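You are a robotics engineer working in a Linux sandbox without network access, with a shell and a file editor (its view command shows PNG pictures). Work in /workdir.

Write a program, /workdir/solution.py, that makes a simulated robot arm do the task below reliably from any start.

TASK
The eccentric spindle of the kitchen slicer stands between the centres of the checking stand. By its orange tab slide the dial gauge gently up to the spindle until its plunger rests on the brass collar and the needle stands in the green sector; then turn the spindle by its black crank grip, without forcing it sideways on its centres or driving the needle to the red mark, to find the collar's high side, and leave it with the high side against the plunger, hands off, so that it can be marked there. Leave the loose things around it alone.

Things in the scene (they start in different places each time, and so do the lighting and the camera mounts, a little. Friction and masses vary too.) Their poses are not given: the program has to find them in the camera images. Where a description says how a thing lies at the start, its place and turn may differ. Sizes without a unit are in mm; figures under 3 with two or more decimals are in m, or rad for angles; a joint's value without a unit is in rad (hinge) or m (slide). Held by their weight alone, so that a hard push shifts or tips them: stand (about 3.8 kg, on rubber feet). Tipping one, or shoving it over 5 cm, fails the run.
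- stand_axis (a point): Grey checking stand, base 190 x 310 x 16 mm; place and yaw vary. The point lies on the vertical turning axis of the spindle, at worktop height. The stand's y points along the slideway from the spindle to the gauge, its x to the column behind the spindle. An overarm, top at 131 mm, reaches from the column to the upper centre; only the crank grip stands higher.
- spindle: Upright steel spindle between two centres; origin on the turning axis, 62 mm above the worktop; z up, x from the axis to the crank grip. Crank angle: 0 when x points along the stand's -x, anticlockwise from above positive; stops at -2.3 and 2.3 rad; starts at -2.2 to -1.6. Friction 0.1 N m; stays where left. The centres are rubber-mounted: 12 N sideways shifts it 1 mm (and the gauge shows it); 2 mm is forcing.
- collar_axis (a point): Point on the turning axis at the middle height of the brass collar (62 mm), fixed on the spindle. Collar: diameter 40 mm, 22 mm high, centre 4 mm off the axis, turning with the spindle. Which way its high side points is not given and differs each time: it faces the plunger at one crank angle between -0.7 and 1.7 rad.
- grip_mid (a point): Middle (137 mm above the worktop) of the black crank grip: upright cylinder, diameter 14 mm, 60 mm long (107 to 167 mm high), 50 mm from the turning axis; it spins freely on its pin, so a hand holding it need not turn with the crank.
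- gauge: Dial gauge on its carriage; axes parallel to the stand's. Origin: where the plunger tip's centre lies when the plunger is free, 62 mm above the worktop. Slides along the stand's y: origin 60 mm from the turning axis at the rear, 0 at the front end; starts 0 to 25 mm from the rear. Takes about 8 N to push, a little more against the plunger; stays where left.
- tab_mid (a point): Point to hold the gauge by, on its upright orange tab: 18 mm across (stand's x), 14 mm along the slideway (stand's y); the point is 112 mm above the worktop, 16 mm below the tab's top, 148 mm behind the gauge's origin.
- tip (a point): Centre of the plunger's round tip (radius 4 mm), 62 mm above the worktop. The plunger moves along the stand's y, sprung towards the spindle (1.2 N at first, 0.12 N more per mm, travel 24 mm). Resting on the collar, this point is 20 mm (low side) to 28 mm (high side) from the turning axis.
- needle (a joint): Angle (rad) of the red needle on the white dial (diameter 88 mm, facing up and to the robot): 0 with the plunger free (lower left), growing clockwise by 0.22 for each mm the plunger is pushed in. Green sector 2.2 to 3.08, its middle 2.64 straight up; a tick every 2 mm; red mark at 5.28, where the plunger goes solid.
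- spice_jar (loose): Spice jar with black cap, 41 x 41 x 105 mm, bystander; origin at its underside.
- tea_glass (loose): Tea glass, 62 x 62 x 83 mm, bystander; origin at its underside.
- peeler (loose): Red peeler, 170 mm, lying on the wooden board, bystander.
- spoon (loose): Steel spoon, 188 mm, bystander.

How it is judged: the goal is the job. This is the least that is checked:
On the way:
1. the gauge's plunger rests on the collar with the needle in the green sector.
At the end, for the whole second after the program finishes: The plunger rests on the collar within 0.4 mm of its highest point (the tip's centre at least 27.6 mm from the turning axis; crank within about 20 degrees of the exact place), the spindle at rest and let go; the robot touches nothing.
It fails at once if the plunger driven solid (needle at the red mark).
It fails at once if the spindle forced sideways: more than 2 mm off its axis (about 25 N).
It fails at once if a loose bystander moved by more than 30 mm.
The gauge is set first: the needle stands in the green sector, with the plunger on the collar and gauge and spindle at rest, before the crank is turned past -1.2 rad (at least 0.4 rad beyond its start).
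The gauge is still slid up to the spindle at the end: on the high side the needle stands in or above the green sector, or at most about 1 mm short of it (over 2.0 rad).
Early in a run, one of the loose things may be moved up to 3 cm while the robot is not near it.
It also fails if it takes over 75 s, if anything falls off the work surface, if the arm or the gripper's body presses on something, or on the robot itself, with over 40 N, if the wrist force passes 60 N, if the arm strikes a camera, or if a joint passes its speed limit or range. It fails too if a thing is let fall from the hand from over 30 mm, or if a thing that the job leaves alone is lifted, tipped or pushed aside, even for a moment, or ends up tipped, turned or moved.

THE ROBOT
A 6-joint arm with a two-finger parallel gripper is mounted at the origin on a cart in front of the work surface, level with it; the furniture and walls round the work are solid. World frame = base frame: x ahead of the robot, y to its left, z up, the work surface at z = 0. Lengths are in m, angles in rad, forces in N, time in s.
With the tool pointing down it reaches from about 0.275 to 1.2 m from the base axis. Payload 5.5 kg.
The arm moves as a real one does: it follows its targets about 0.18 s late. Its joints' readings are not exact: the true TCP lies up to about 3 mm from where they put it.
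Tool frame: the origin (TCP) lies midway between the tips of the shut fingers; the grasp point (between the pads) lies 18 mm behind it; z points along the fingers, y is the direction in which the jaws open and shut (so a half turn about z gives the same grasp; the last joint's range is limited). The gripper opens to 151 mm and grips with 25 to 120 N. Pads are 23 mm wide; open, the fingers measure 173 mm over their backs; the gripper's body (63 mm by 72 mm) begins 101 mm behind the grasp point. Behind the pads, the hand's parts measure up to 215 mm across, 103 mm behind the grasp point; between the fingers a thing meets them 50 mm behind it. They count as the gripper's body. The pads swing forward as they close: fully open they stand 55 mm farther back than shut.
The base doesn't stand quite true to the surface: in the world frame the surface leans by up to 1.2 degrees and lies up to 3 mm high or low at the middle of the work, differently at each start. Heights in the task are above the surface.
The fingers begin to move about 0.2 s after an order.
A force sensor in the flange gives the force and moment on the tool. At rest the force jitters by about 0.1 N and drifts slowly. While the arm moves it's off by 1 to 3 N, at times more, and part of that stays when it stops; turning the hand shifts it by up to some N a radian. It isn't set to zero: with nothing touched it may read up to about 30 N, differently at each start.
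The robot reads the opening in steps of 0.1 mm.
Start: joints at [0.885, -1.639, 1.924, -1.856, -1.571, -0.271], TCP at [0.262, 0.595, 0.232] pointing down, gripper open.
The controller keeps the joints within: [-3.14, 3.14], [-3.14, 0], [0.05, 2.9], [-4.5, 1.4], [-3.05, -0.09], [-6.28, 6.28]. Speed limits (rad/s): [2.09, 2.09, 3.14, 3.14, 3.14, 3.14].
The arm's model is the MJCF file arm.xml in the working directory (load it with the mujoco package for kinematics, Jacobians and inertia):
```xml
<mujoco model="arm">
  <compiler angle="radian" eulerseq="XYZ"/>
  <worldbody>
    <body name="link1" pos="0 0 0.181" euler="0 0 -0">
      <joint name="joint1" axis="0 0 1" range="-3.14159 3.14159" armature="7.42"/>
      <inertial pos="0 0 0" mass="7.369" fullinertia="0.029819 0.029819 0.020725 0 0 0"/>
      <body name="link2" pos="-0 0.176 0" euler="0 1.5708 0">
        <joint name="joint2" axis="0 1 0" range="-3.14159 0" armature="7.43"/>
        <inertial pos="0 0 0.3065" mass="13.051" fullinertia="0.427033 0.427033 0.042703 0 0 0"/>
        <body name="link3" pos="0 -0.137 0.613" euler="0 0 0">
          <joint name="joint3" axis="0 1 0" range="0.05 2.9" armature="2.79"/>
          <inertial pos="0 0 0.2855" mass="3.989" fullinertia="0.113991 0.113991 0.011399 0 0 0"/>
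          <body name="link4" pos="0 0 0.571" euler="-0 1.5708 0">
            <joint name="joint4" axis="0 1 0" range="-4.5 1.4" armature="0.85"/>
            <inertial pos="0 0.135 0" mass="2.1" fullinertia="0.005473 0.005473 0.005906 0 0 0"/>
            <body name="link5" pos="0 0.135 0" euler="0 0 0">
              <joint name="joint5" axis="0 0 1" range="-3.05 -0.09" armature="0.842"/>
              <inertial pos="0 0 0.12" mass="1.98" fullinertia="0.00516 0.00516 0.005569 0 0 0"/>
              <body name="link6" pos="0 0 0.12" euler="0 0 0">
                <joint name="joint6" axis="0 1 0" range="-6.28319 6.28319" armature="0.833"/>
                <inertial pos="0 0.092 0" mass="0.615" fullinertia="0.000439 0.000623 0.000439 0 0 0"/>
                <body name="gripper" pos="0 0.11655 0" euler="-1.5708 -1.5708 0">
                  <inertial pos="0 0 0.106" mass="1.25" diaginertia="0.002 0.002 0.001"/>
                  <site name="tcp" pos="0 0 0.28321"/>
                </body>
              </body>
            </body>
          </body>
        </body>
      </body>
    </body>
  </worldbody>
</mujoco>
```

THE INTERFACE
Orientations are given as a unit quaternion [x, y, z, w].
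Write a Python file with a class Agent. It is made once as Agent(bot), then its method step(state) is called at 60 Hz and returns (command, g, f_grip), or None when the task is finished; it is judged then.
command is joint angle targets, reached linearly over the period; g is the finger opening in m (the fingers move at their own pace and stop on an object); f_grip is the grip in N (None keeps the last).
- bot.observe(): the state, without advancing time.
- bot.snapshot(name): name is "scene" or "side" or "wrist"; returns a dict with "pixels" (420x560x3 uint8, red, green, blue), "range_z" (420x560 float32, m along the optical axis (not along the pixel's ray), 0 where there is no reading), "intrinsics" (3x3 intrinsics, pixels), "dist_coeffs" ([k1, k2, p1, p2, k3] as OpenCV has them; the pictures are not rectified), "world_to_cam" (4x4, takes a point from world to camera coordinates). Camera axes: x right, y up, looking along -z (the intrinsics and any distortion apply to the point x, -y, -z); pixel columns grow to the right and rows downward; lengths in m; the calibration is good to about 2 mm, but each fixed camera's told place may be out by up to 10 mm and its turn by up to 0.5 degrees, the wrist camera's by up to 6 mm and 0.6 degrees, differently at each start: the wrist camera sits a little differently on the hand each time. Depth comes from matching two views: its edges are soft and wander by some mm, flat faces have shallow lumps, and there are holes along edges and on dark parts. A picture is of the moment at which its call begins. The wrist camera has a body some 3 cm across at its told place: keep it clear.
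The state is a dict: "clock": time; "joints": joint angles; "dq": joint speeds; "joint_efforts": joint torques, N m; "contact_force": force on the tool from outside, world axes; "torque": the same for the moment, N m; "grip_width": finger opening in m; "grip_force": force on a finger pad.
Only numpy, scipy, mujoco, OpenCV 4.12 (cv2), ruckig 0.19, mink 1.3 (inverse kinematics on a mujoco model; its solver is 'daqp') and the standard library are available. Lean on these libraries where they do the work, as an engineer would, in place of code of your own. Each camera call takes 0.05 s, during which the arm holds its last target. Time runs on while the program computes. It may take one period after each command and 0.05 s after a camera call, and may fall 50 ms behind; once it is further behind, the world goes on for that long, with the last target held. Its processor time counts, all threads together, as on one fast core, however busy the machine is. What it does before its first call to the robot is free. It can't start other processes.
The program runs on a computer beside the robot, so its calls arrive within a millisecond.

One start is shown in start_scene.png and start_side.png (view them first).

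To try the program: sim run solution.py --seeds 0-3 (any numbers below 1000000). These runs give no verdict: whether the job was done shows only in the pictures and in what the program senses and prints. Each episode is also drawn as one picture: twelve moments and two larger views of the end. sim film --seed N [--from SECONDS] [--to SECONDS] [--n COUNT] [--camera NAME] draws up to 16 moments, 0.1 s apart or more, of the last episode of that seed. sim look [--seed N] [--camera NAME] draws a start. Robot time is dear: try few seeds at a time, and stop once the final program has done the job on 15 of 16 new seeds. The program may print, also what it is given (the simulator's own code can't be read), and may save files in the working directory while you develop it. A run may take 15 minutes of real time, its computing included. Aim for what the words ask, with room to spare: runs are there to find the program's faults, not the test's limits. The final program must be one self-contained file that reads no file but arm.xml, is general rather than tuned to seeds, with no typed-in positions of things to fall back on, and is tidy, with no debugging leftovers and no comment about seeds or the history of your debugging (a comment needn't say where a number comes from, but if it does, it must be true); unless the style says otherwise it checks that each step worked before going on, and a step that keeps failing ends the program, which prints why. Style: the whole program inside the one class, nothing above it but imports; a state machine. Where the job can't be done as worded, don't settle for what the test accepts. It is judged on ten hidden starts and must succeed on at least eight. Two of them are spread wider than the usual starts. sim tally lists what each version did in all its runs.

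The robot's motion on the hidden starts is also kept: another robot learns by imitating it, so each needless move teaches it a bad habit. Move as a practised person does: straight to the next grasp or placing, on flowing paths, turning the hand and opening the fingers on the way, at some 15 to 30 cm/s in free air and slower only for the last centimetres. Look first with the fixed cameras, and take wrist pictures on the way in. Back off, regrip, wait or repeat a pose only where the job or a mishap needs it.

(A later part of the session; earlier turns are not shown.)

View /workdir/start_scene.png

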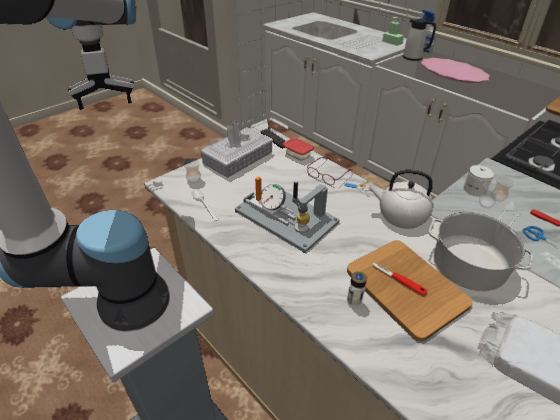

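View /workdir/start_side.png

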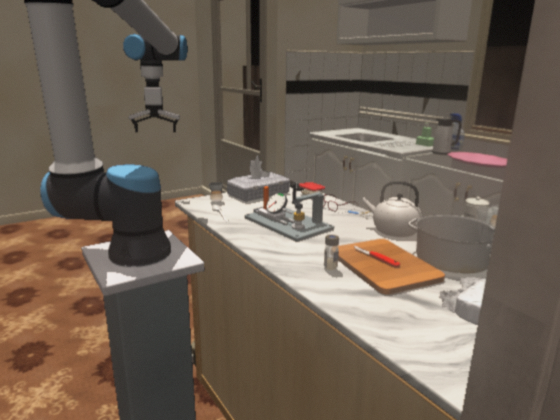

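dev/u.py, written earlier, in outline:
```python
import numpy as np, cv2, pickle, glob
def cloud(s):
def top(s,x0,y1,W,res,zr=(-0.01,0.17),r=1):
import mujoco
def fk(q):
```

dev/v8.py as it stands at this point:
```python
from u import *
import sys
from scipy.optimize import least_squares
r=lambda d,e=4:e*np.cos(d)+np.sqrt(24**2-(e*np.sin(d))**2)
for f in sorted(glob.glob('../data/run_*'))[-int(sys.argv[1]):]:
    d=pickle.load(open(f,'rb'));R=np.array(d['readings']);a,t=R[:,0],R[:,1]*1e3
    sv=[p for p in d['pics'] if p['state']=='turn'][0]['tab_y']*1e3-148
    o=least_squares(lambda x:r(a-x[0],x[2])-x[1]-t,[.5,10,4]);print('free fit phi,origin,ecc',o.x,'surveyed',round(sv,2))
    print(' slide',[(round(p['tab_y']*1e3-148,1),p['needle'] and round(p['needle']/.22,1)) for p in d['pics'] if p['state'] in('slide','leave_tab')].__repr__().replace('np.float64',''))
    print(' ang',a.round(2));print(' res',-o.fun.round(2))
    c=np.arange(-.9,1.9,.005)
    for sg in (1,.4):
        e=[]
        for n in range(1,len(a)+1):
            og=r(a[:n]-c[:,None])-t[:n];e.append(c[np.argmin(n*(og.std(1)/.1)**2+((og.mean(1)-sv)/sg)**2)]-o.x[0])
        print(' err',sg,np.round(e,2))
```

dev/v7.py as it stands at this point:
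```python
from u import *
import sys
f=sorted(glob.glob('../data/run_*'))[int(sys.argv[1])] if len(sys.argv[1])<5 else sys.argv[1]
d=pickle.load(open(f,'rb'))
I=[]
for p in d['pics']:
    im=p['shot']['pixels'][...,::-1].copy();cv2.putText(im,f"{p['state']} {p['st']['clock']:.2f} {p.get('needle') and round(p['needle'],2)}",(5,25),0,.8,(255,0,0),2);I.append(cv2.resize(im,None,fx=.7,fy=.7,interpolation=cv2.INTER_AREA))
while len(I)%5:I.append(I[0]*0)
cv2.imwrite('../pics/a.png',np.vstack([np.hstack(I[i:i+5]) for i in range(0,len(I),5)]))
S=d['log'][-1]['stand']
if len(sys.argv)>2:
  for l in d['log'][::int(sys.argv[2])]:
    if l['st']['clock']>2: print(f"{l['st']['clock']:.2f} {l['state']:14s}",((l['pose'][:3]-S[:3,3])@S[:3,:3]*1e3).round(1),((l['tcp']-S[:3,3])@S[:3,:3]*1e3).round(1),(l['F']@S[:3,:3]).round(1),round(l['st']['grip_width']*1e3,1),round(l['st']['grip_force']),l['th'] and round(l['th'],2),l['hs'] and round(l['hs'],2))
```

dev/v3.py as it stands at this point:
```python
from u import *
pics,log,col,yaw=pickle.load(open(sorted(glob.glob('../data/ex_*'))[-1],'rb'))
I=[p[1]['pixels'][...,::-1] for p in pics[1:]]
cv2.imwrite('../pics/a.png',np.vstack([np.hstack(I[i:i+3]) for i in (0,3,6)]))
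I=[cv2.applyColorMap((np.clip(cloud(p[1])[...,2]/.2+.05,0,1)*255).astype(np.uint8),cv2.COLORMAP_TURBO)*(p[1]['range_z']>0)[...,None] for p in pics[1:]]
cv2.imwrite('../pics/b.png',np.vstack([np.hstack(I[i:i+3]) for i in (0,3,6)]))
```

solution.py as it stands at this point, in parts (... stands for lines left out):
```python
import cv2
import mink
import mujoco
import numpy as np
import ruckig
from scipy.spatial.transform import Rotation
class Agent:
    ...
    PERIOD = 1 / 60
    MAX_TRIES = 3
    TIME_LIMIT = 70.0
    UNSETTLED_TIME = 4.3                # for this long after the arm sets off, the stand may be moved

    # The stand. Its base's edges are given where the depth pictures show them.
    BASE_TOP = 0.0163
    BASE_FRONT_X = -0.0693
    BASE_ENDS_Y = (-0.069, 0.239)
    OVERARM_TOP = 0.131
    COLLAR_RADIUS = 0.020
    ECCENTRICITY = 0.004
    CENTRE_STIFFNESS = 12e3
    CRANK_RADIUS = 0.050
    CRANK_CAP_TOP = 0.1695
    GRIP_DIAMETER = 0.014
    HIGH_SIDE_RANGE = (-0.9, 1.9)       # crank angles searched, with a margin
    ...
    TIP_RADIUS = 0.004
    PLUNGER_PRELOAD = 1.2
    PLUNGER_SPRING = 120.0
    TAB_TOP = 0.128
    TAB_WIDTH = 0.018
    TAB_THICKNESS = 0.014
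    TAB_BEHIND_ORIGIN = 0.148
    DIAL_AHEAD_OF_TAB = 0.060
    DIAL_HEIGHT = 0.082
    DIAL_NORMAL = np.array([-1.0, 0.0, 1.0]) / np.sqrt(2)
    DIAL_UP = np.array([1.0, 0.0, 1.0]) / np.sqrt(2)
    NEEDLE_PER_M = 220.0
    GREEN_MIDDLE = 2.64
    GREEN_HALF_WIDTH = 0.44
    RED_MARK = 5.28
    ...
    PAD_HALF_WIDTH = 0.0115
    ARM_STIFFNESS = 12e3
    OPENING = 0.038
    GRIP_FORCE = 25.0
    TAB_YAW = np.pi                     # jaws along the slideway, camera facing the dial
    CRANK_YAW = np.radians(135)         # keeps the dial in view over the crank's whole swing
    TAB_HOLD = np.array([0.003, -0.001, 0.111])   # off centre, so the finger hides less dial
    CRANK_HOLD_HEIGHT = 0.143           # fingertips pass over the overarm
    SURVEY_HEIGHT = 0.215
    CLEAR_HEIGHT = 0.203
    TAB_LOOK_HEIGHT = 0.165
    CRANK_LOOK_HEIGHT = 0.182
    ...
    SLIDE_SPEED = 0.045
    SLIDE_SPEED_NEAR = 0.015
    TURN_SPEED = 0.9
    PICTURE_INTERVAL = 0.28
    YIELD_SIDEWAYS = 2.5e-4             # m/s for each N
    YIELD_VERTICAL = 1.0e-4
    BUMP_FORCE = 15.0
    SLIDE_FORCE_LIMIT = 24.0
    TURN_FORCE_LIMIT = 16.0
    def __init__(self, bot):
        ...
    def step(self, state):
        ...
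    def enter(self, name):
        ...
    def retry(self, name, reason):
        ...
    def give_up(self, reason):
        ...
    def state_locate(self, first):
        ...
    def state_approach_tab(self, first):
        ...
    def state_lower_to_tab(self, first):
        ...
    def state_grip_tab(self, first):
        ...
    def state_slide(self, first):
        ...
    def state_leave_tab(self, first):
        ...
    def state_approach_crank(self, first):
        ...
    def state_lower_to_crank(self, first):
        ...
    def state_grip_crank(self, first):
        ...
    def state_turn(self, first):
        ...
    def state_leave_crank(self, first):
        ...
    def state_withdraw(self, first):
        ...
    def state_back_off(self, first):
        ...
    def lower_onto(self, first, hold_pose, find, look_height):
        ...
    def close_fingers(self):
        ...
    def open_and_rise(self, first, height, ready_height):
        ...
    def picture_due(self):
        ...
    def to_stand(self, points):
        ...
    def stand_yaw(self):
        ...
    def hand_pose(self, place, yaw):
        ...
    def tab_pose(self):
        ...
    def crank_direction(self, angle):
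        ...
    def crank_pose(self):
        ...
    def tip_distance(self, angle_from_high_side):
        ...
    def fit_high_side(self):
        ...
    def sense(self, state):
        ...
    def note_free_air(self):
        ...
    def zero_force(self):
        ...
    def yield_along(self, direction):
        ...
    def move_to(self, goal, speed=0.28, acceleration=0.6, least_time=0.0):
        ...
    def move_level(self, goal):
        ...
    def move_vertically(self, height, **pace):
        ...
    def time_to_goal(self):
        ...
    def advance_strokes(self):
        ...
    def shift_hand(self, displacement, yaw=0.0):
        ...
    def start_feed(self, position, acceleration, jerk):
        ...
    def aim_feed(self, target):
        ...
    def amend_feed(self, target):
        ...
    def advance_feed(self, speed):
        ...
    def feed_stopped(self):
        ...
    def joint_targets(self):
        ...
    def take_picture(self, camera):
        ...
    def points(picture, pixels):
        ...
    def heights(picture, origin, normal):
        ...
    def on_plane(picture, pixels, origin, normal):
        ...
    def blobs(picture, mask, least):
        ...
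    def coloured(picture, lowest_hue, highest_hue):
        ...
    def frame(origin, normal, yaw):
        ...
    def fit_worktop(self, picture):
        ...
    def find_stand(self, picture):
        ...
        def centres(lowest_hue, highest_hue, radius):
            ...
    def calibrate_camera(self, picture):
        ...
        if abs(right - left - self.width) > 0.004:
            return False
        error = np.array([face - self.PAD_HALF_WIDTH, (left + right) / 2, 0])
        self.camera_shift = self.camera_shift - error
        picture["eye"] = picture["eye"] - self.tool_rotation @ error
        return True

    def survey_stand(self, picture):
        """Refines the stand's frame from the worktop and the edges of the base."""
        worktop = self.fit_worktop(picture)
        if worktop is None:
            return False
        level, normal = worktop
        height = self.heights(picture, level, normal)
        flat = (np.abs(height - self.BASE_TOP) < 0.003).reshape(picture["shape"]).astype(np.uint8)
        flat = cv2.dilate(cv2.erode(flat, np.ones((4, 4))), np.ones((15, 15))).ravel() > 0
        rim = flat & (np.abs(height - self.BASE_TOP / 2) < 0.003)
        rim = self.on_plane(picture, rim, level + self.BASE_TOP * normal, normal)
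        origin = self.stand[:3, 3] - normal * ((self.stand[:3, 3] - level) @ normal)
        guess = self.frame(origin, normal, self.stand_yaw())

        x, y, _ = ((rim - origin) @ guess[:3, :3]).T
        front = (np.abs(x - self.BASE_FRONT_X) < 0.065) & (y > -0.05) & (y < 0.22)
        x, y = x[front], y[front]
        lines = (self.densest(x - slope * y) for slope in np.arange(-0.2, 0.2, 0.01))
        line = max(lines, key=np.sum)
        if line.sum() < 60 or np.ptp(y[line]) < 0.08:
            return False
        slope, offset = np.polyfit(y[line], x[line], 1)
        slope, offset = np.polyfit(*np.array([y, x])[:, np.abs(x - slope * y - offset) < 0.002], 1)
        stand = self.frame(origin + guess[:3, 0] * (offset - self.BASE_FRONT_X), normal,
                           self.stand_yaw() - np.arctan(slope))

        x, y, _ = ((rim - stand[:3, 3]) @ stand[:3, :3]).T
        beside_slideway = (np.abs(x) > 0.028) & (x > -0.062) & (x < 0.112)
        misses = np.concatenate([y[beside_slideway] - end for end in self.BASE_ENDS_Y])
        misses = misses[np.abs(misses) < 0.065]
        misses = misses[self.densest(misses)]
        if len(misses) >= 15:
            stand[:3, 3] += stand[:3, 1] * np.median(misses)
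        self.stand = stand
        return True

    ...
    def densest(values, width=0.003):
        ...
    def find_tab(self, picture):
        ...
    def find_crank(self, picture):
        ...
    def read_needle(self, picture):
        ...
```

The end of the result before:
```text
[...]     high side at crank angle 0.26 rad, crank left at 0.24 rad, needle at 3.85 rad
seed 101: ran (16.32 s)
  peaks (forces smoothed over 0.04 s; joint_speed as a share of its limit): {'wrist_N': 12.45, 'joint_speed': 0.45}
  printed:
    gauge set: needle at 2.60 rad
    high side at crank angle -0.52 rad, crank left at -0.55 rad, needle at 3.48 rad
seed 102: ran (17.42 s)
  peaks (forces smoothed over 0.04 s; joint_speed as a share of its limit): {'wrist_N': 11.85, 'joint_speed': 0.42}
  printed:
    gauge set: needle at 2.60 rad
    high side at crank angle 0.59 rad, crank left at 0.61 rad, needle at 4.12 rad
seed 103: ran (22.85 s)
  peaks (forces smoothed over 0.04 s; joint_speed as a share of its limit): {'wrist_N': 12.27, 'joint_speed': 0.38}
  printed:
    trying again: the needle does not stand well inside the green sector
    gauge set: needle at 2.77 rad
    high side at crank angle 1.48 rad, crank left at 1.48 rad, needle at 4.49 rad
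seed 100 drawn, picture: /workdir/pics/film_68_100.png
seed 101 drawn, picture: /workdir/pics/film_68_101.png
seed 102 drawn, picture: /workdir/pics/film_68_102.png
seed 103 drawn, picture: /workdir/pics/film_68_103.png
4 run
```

```bash
cd /workdir; sim run dev/rec.py --seeds 103 | grep -v drawn; cd dev; python v8.py 1; python - <<'E'
from u import *
d=pickle.load(open(sorted(glob.glob('../data/run_*'))[-1],'rb'))
ps=[p for p in d['pics'] if p['state'] in('slide','leave_tab')]
I=[]
for p in ps[-10:]:
    im=cv2.resize(p['shot']['pixels'][110:290,100:320,::-1],None,fx=1.7,fy=1.7);cv2.putText(im,f"{p['state']} {p['st']['clock']:.2f} {p.get('needle') and round(p['needle'],2)}",(5,25),0,.7,(255,0,0),2);I.append(im)
while len(I)%5:I.append(I[0]*0)
cv2.imwrite('../pics/a.png',np.vstack([np.hstack(I[i:i+5]) for i in range(0,len(I),5)]))
E
```

View /workdir/pics/a.png

```text
seed 103: ran (22.85 s)
  peaks (forces smoothed over 0.04 s; joint_speed as a share of its limit): {'wrist_N': 12.27, 'joint_speed': 0.38}
  printed:
    trying again: the needle does not stand well inside the green sector
    gauge set: needle at 2.77 rad
    high side at crank angle 1.48 rad, crank left at 1.48 rad, needle at 4.49 rad
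    locate@0.00 approach_tab@0.00 lower_to_tab@3.58 grip_tab@5.45 slide@5.85 leave_tab@8.38 back_off@9.35 approach_tab@10.00 lower_to_tab@10.28 grip_tab@11.85 slide@12.25 leave_tab@12.62 approach_crank@13.30 lower_to_crank@14.17 grip_crank@15.58 turn@15.98 leave_crank@20.37 withdraw@20.85 done@21.55
      grip_tab [1.9 7.2 6.3]  slide [ 5.  10.8  9.6]  leave_tab [ 2.8 10.6  4. ]  grip_crank [0.7 0.5 1.1]  turn [5.3 4.2 4. ]  leave_crank [3.9 0.5 3.2]
     shift [ 2.6 -1.6  0. ] b [0.3 1.3 0. ] maxcpu 0.103 stand [ 0.519 -0.197 -0.002] -16.1
     th0 -1.71 misfit mm 0.066 peak 4.498
    /workdir/data/run_1799218773169521859.pkl
1 run
free fit phi,origin,ecc [1.475  7.5333 3.8952] surveyed 8.2
 slide [((28.5), (-0.0)), ((23.0), (-0.0)), ((19.2), (0.0)), ((15.1), (4.0)), ((10.9), (8.0)), ((7.5), (11.4)), ((7.1), (11.8)), ((7.1), (11.9)), ((7.1), None), ((7.0), (12.6)), ((6.9), (12.6)), ((6.9), (12.6)), ((6.9), (12.6))]
 ang [-1.71 -1.7  -1.7  -1.6  -1.38 -1.12 -0.87 -0.61 -0.36 -0.1   0.15  0.41  0.66  0.92  1.17  1.39  1.47  1.48]
 res [-0.   -0.05 -0.02 -0.04  0.    0.06  0.05  0.06  0.05 -0.03 -0.05 -0.05 -0.03  0.    0.02  0.04  0.   -0.  ]
 err 1 [-0.72 -0.71 -0.7   0.08 -0.02 -0.04 -0.03 -0.02 -0.01  0.    0.02  0.02  0.03  0.03  0.03  0.02  0.01  0.01]
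 err 0.4 [-0.72 -0.71 -0.71  0.42 -0.03 -0.05 -0.03 -0.02 -0.01  0.    0.01  0.02  0.03  0.03  0.02  0.02  0.01  0.01]
```

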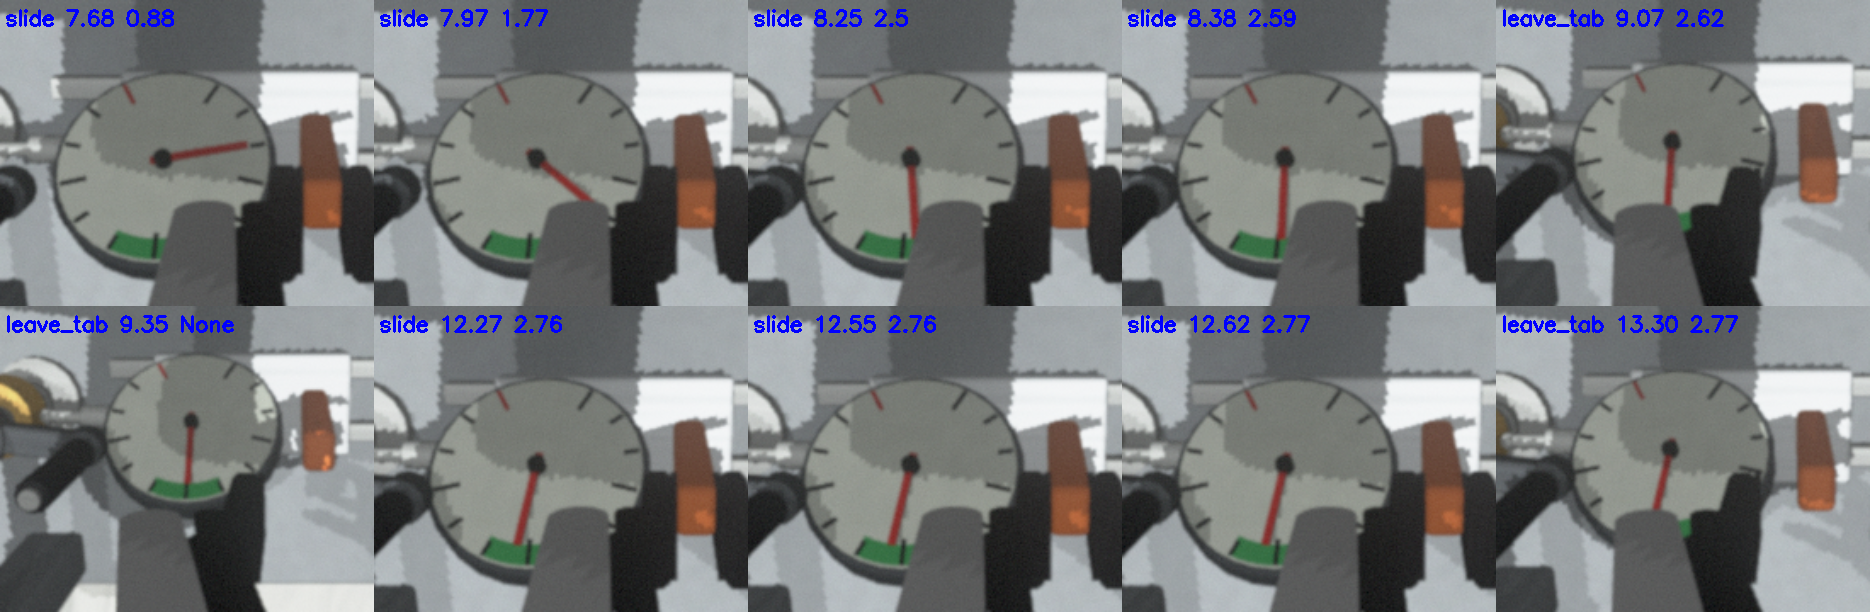

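```bash
cd /workdir/dev; cat > t2.py <<'E'
from u import *
import sys,os; os.chdir('/workdir'); sys.path.insert(0,'.')
from solution import Agent
class B:
    def snapshot(s,n): return s.p
b=B();a=Agent(b);n=0
for f in sorted(glob.glob('data/run_*'))[1:]:
    d=pickle.load(open(f,'rb'));a.ray_tables={}
    for p in d['pics']:
        if p['cam']!='wrist':continue
        a.sense(p['st']);b.p=p['shot'];a.stand=p['stand'].copy();a.tab_y=p['tab_y'];a.camera_shift=p['shift'];pic=a.take_picture('wrist');n+=1
        tag=(f[-10:],p['state'],round(p['st']['clock'],2))
        if 'needle' in p:
            r=a.read_needle(pic)
            if r is None or p['needle'] is None or abs(r-p['needle'])>.015: print(tag,'needle',r,p['needle'])
        if p['state'] in('leave_tab','lower_to_crank'):
            o=a.stand.copy();s=a.survey_stand(pic);o2=a.stand.copy();c=a.find_crank(pic)
            print(tag,s,c,((o2-o)[:3,3]@o[:3,:3]*1e3).round(1),((a.stand-o2)[:2,3]*1e3).round(1),round(a.crank_angle or 0,3))
print(n)
E
python t2.py; python - <<'E'
from u import *
d=pickle.load(open(sorted(glob.glob('../data/run_*'))[-1],'rb'))
ps=[p for p in d['pics'] if p['state']=='leave_tab'][:2]
R=[]
for p in ps:
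    s=p['shot'];H=(cloud(s)-p['stand'][:3,3])@p['stand'][:3,2]
    r,g,b=s['pixels'].astype(int).transpose(2,0,1);red=r-g-2*np.maximum(g-b,0);m=(red>15)&(red>.2*r)
    R.append(np.hstack([s['pixels'][...,::-1],cv2.applyColorMap((np.clip(H/.2+.05,0,1)*255).astype(np.uint8),cv2.COLORMAP_TURBO)*(s['range_z']>0)[...,None],np.dstack([m*np.uint8(255)]*3)]))
cv2.imwrite('../pics/a.png',np.vstack(R))
E
```

View /workdir/pics/a.png

```text
('999318.pkl', 'leave_tab', 6.9) True True [ 0.5  0.4 -0.6] [-0.  -0.4] -2.035
('999318.pkl', 'lower_to_crank', 8.4) True True [-0.1  0.  -0.6] [-0.1 -1.1] -2.02
('192328.pkl', 'leave_tab', 7.97) True True [-0.   0.6 -0.8] [-0.1 -0.1] -2.138
('192328.pkl', 'lower_to_crank', 9.53) True False [ -0.4 -56.9  -0.7] [0. 0.] -2.138
('940347.pkl', 'leave_tab', 7.28) True True [ 0.1  0.  -0.4] [-0.2 -0.5] -1.854
('940347.pkl', 'lower_to_crank', 8.7) True True [-0.6 -0.9 -0.6] [-0.1 -0.2] -1.842
('470109.pkl', 'leave_tab', 7.22) True True [ 0.2  0.3 -0.2] [-0.2 -0.8] -1.623
('470109.pkl', 'lower_to_crank', 8.52) True True [-1.3 -0.5 -0.8] [-0.3 -0.9] -1.614
('462339.pkl', 'leave_tab', 10.37) True True [-1.   0.1 -0.1] [-0.2 -0.1] -2.032
('462339.pkl', 'lower_to_crank', 11.88) True True [-0.4  0.   0.2] [-2.1 -1.5] -2.046
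('761385.pkl', 'leave_tab', 11.95) True True [-0.6 -0.2 -0.1] [-0.2 -0.1] -2.189
('761385.pkl', 'lower_to_crank', 13.55) True True [ 1.6  0.  -0.3] [-0.9 -0.8] -2.181
('011103.pkl', 'leave_tab', 7.23) True True [-0.  -0.2 -0.2] [-0.  -0.1] -1.687
('011103.pkl', 'lower_to_crank', 8.57) True True [ 1.3 -2.1  0.4] [0.1 0.6] -1.677
('077301.pkl', 'leave_tab', 7.42) True True [-0.4  0.5 -0.8] [ 0.2 -1.6] -1.742
('077301.pkl', 'leave_tab', 11.55) True True [ 0.2  0.6 -0.1] [ 0.  -0.3] -1.729
('077301.pkl', 'leave_tab', 11.83) True True [-0.5 -0.3  0. ] [-0.   0.1] -1.719
('077301.pkl', 'lower_to_crank', 13.18) True True [-0.9 -0.9 -1.5] [-0.   0.2] -1.707
('077301.pkl', 'lower_to_crank', 13.45) True True [ 0.1  0.  -0. ] [-0.   0.1] -1.703
('077301.pkl', 'lower_to_crank', 18.5) True True [-1.  -0.4 -0.6] [ 0.4 -0.1] -0.578
('057097.pkl', 'leave_tab', 8.42) True True [ 0.  -0.2 -0.3] [-0.  -0.3] -1.942
('057097.pkl', 'lower_to_crank', 9.85) True True [ 0.6 -0.4 -0.5] [0.  0.2] -1.92
('939225.pkl', 'leave_tab', 8.67) True True [-0.1 -0.  -0.3] [-0.1 -0.1] -2.007
('939225.pkl', 'lower_to_crank', 10.13) True True [-0.8  0.  -0.9] [-1.2 -0.6] -2.007
('585745.pkl', 'leave_tab', 9.05) True True [ 0.  -1.1 -0.1] [0. 0.] -2.187
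('585745.pkl', 'lower_to_crank', 10.62) True True [ 1.8  0.  -0.3] [-1.1 -0.9] -2.175
('400611.pkl', 'leave_tab', 8.65) True True [-0.1  1.2 -0.3] [-0.6 -1.2] -1.884
('400611.pkl', 'lower_to_crank', 10.05) True True [-0.7 -2.1 -0.6] [-0.1 -0.3] -1.858
('521859.pkl', 'leave_tab', 9.07) True False [ -0.5 -28.8  -0.2] [0. 0.] -1.858
('521859.pkl', 'leave_tab', 9.35) needle None None
('521859.pkl', 'leave_tab', 9.35) True True [ 0.4 28.3 -0. ] [-0.  -0.1] -1.704
('521859.pkl', 'leave_tab', 13.3) True True [-0.3  0.4  0. ] [-0.7 -1.6] -1.705
('521859.pkl', 'lower_to_crank', 14.62) True True [ 0.7  0.7 -0.2] [-0.3 -0.7] -1.7
373
```

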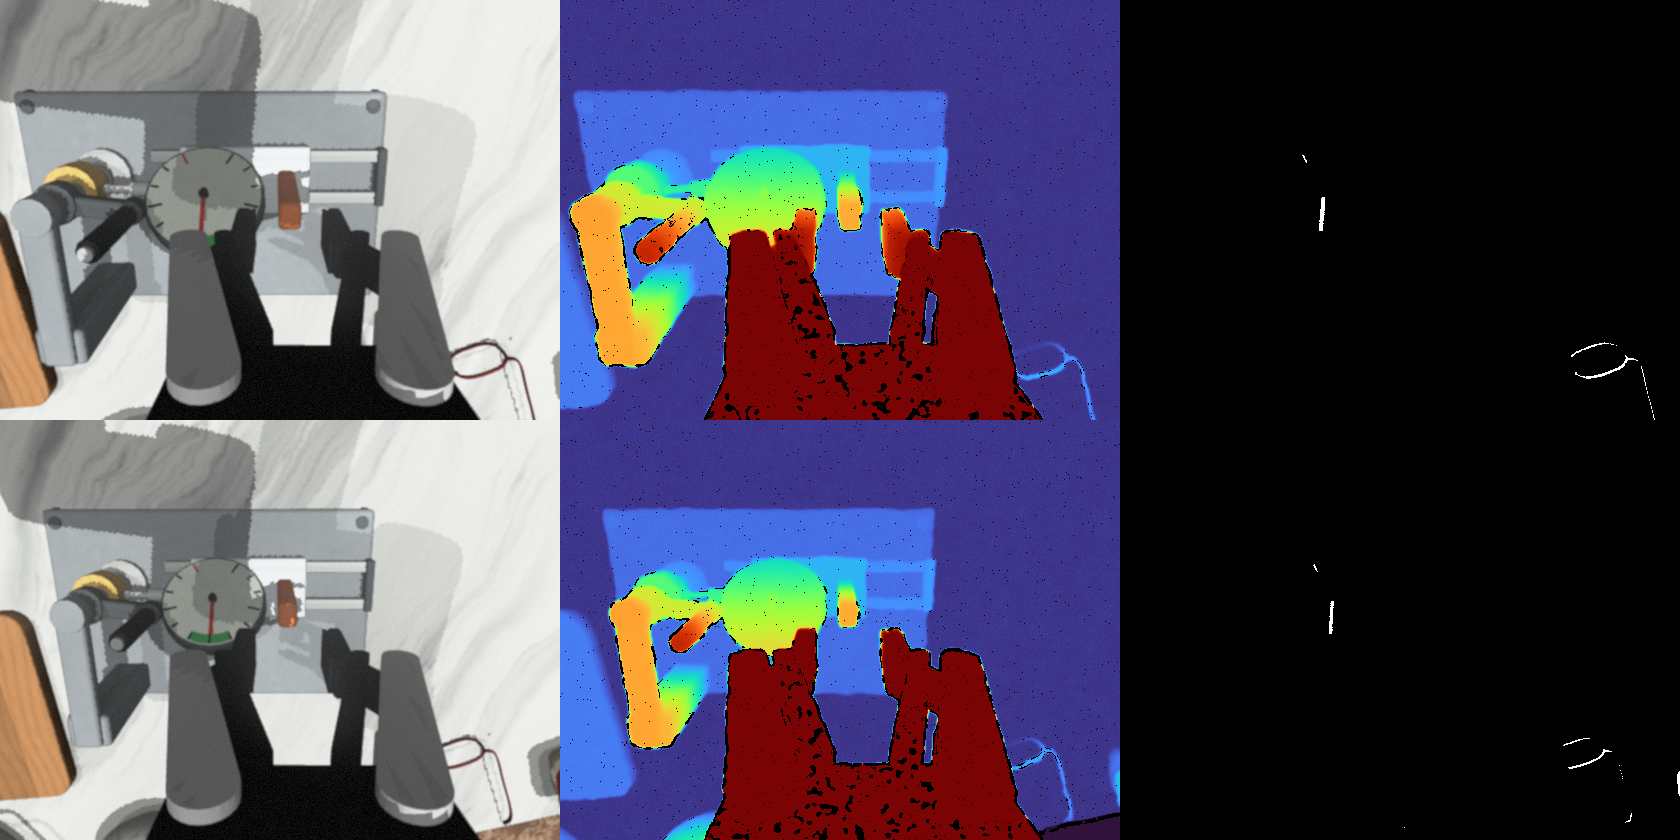

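```bash
cd /workdir; python - <<'E'
s=open('solution.py').read()
i=s.index('    def survey_stand');j=s.index('        x, y = x[front], y[front]')
s=s[:i]+'''    def find_ledges(self, picture, level, normal):
        """Points on the edges of everything as high as the base, and the way to the high side."""
        height = self.heights(picture, level, normal)
        inner = np.zeros(picture["shape"], bool)
        inner[8:-8, 8:-8] = True
        rim = np.flatnonzero(inner.ravel() & (np.abs(height - self.BASE_TOP / 2) < 0.003))
        strides = np.array([1, picture["shape"][1]])
        rise = height[rim[:, None] + 2 * strides] - height[rim[:, None] - 2 * strides]
        steepness = np.linalg.norm(rise, axis=1)
        steep = steepness > 0.003
        rim = rim[steep]
        uphill = rim + np.rint(6 * rise[steep] / steepness[steep, None]).astype(int) @ strides
        ledge = np.abs(height[uphill] - self.BASE_TOP) < 0.003
        top = level + self.BASE_TOP * normal
        edge = self.on_plane(picture, rim[ledge], top, normal)
        inward = self.on_plane(picture, uphill[ledge], top, normal) - edge
        return edge, inward / np.linalg.norm(inward, axis=1, keepdims=True)

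    def survey_stand(self, picture):
        """Refines the stand's frame from the worktop and the edges of the base."""
        worktop = self.fit_worktop(picture)
        if worktop is None:
            return False
        level, normal = worktop
        rim, inward = self.find_ledges(picture, level, normal)
        origin = self.stand[:3, 3] - normal * ((self.stand[:3, 3] - level) @ normal)
        guess = self.frame(origin, normal, self.stand_yaw())

        x, y, _ = ((rim - origin) @ guess[:3, :3]).T
        front = ((inward @ guess[:3, 0] > 0.7) & (np.abs(x - self.BASE_FRONT_X) < self.SEARCH_RANGE)
                 & (y > -0.05) & (y < 0.22))
'''+s[j:]
def rep(a,b):
    global s
    assert s.count(a)==1,a
    s=s.replace(a,b)
rep('''        misses = np.concatenate([y[beside_slideway] - end for end in self.BASE_ENDS_Y])
        misses = misses[np.abs(misses) < 0.065]''','''        facing = inward @ stand[:3, 1]
        misses = np.concatenate([y[beside_slideway & (facing * np.sign(end) < -0.7)] - end
                                 for end in self.BASE_ENDS_Y])
        misses = misses[np.abs(misses) < self.SEARCH_RANGE]''')
rep("    OVERARM_TOP = 0.131\n","    SEARCH_RANGE = 0.065                # how far from their expected place they are looked for\n    OVERARM_TOP = 0.131\n")
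open('solution.py','w').write(s)
E
cd dev; python t2.py; cat > t3.py <<'E'
from u import *
import sys,os; os.chdir('/workdir'); sys.path.insert(0,'.')
from solution import Agent
class B:
    def snapshot(s,n): return s.p
b=B();a=Agent(b);I=[]
for f in sorted(glob.glob('data/run_*'))[1:]:
    d=pickle.load(open(f,'rb'));a.ray_tables={}
    for p in d['pics']:
        if p['cam']!='wrist':continue
        a.sense(p['st']);b.p=s=p['shot'];a.stand=p['stand'].copy();a.tab_y=p['tab_y'];a.camera_shift=p['shift'];pic=a.take_picture('wrist')
        if p['state'] in('approach_tab','lower_to_tab'):
            ok=a.calibrate_camera(pic) if p['state'][0]=='a' else None
            o=a.stand.copy();sv=a.survey_stand(pic);t=a.find_tab(pic) if p['state'][0]=='l' else None;print(f[-10:],p['state'],ok,sv,t,((a.stand-o)[:3,3]@o[:3,:3]*1e3).round(1),round(a.tab_y,4))
        if p['state'] in('leave_tab','lower_to_crank'):
            a.survey_stand(pic);a.find_crank(pic)
            W=a.stand[:3,3]+.05*a.crank_direction(a.crank_angle)+.1695*a.stand[:3,2]-a.tool_rotation@a.camera_shift;C=s['world_to_cam']@np.r_[W,1];K=s['intrinsics']
            uv=(K[0,0]*C[0]/-C[2]+K[0,2],K[1,1]*C[1]/C[2]+K[1,2]);im=cv2.resize(cv2.getRectSubPix(s['pixels'],(41,41),uv),None,fx=5,fy=5,interpolation=cv2.INTER_NEAREST);im=(255*(im/255.)**.6).astype(np.uint8)[...,::-1].copy();cv2.circle(im,(102,102),2,(0,0,255),-1);I.append(im)
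while len(I)%8:I.append(I[0]*0)
cv2.imwrite('pics/a.png',np.vstack([np.hstack(I[i:i+8]) for i in range(0,len(I),8)]))
E
python t3.py
```

View /workdir/pics/a.png

```text
('999318.pkl', 'leave_tab', 6.9) True True [ 0.5  0.5 -0.6] [-0.  -0.4] -2.035
('999318.pkl', 'lower_to_crank', 8.4) True True [-0.1  0.  -0.6] [-0.1 -1.1] -2.02
('192328.pkl', 'leave_tab', 7.97) True True [-0.   1.2 -0.8] [-0.5 -0.3] -2.144
('192328.pkl', 'lower_to_crank', 9.53) True True [-0.5  0.  -0.6] [-1.2 -0.8] -2.142
('940347.pkl', 'leave_tab', 7.28) True True [ 0.1  0.  -0.4] [-0.2 -0.5] -1.854
('940347.pkl', 'lower_to_crank', 8.7) True True [-0.6 -1.1 -0.6] [0. 0.] -1.841
('470109.pkl', 'leave_tab', 7.22) True True [ 0.2  0.3 -0.2] [-0.2 -0.8] -1.623
('470109.pkl', 'lower_to_crank', 8.52) True True [-1.3 -0.6 -0.8] [-0.2 -0.8] -1.614
('462339.pkl', 'leave_tab', 10.37) True True [-1.   0.1 -0.1] [-0.2 -0.1] -2.032
('462339.pkl', 'lower_to_crank', 11.88) True True [-0.4  0.   0.2] [-2.1 -1.5] -2.045
('761385.pkl', 'leave_tab', 11.95) True True [-0.7 -0.2 -0.1] [-0.2 -0.1] -2.189
('761385.pkl', 'lower_to_crank', 13.55) True True [ 1.6  0.  -0.3] [-0.9 -0.7] -2.181
('011103.pkl', 'leave_tab', 7.23) True True [-0.  -0.2 -0.2] [-0.  -0.1] -1.687
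('011103.pkl', 'lower_to_crank', 8.57) True True [ 1.4 -2.3  0.4] [0.1 0.7] -1.678
('077301.pkl', 'leave_tab', 7.42) True True [-0.4  0.6 -0.8] [ 0.2 -1.7] -1.742
('077301.pkl', 'leave_tab', 11.55) True True [ 0.2  0.5 -0.1] [ 0.  -0.3] -1.729
('077301.pkl', 'leave_tab', 11.83) True True [-0.5 -0.3  0. ] [-0.   0.1] -1.719
('077301.pkl', 'lower_to_crank', 13.18) True True [-0.9 -0.9 -1.5] [-0.   0.2] -1.707
('077301.pkl', 'lower_to_crank', 13.45) True True [ 0.1  0.  -0. ] [-0.   0.1] -1.702
('077301.pkl', 'lower_to_crank', 18.5) True True [-1.1 -0.2 -0.6] [ 0.5 -0.2] -0.575
('057097.pkl', 'leave_tab', 8.42) True True [ 0.  -0.1 -0.3] [-0.1 -0.3] -1.942
('057097.pkl', 'lower_to_crank', 9.85) True True [ 0.6  0.  -0.5] [-0.  -0.2] -1.923
('939225.pkl', 'leave_tab', 8.67) True True [-0.1 -0.  -0.3] [-0.1 -0.1] -2.007
('939225.pkl', 'lower_to_crank', 10.13) True True [-0.8  0.  -0.9] [-1.2 -0.6] -2.007
('585745.pkl', 'leave_tab', 9.05) True True [ 0.  -1.1 -0.1] [0. 0.] -2.187
('585745.pkl', 'lower_to_crank', 10.62) True True [ 1.8  0.  -0.3] [-1.1 -0.9] -2.174
('400611.pkl', 'leave_tab', 8.65) True True [-0.1  0.7 -0.3] [-0.3 -0.7] -1.881
('400611.pkl', 'lower_to_crank', 10.05) True True [-0.7 -2.  -0.6] [-0.1 -0.3] -1.859
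('521859.pkl', 'leave_tab', 9.07) True True [-0.5 -0.3 -0.2] [-0.6 -1.4] -1.711
('521859.pkl', 'leave_tab', 9.35) needle None None
('521859.pkl', 'leave_tab', 9.35) True True [ 0.4 28.3 -0. ] [-0.  -0.1] -1.704
('521859.pkl', 'leave_tab', 13.3) True True [-0.3  0.4  0. ] [-0.7 -1.6] -1.705
('521859.pkl', 'lower_to_crank', 14.62) True True [ 0.7  0.7 -0.2] [-0.3 -0.8] -1.7
373
999318.pkl approach_tab True True None [-9.2  0.6  3.4] 0.1886
999318.pkl lower_to_tab None True True [ 16.9 -18.1  -0.4] 0.187
192328.pkl approach_tab True True None [21.9 -3.5  5.3] 0.1974
192328.pkl lower_to_tab None True True [ 1.   0.1 -0.5] 0.1954
940347.pkl approach_tab True True None [ 9.9 -0.6 -0.2] 0.1902
940347.pkl lower_to_tab None True True [18.1 -8.2 -0.5] 0.1873
470109.pkl approach_tab True True None [ -4.8 -10.2   8.9] 0.1867
470109.pkl lower_to_tab None True True [23.9  2.7 -0.5] 0.19
462339.pkl approach_tab True True None [ 3.7 -1.   5. ] 0.2063
462339.pkl lower_to_tab None True True [ 0.5 -0.7 -0.5] 0.2069
462339.pkl approach_tab True True None [-9.5 -3.4 -0. ] 0.2069
462339.pkl lower_to_tab None True True [ 0.2 -0.5  0.1] 0.2076
761385.pkl approach_tab True True None [-2.3 -1.6 -2.3] 0.1969
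761385.pkl lower_to_tab None True True [ 0.1 -0.7  0. ] 0.1979
761385.pkl approach_tab True True None [-27.6   4.4  -0. ] 0.1978
761385.pkl lower_to_tab None True True [ 0.3 -0.1 -0. ] 0.1978
011103.pkl approach_tab True True None [-2.1  6.2  3.3] 0.1977
011103.pkl lower_to_tab None True True [ 0.5 -0.3 -0.1] 0.1967
077301.pkl approach_tab True True None [ 0.6 -2.1  8.9] 0.1901
077301.pkl lower_to_tab None True True [ 0.4 -0.5 -0.6] 0.192
077301.pkl approach_tab True True None [ 0.   0.1 -0. ] 0.1901
077301.pkl lower_to_tab None True True [ -2.4 -16.6  -0. ] 0.1926
077301.pkl approach_tab True True None [-0.1  0.1 -0.6] 0.161
077301.pkl lower_to_tab None True True [-0.4 -0.2 -0.1] 0.1604
057097.pkl approach_tab True True None [ 1.8 -5.3 -2.3] 0.1852
057097.pkl lower_to_tab None True True [ 15.2 -14.8   0.2] 0.1866
939225.pkl approach_tab True True None [-18.8  -0.2   7.2] 0.1955
939225.pkl lower_to_tab None True True [ 0.2  0.2 -0.3] 0.1907
585745.pkl approach_tab True True None [-2.5 -1.5 -2.1] 0.1969
585745.pkl lower_to_tab None True True [-27.6   4.1  -0.1] 0.1966
400611.pkl approach_tab True True None [-1.2  3.3  3.2] 0.1911
400611.pkl lower_to_tab None True True [17.9 17.2 -1.2] 0.1899
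521859.pkl approach_tab True True None [-9.  -3.  -1.5] 0.2025
521859.pkl lower_to_tab None True True [ 0.4 -0.6 -0.6] 0.2004
521859.pkl approach_tab True True None [ 0.2 28.   0. ] 0.1551
521859.pkl lower_to_tab None True True [0.3 0.3 0. ] 0.1556
```

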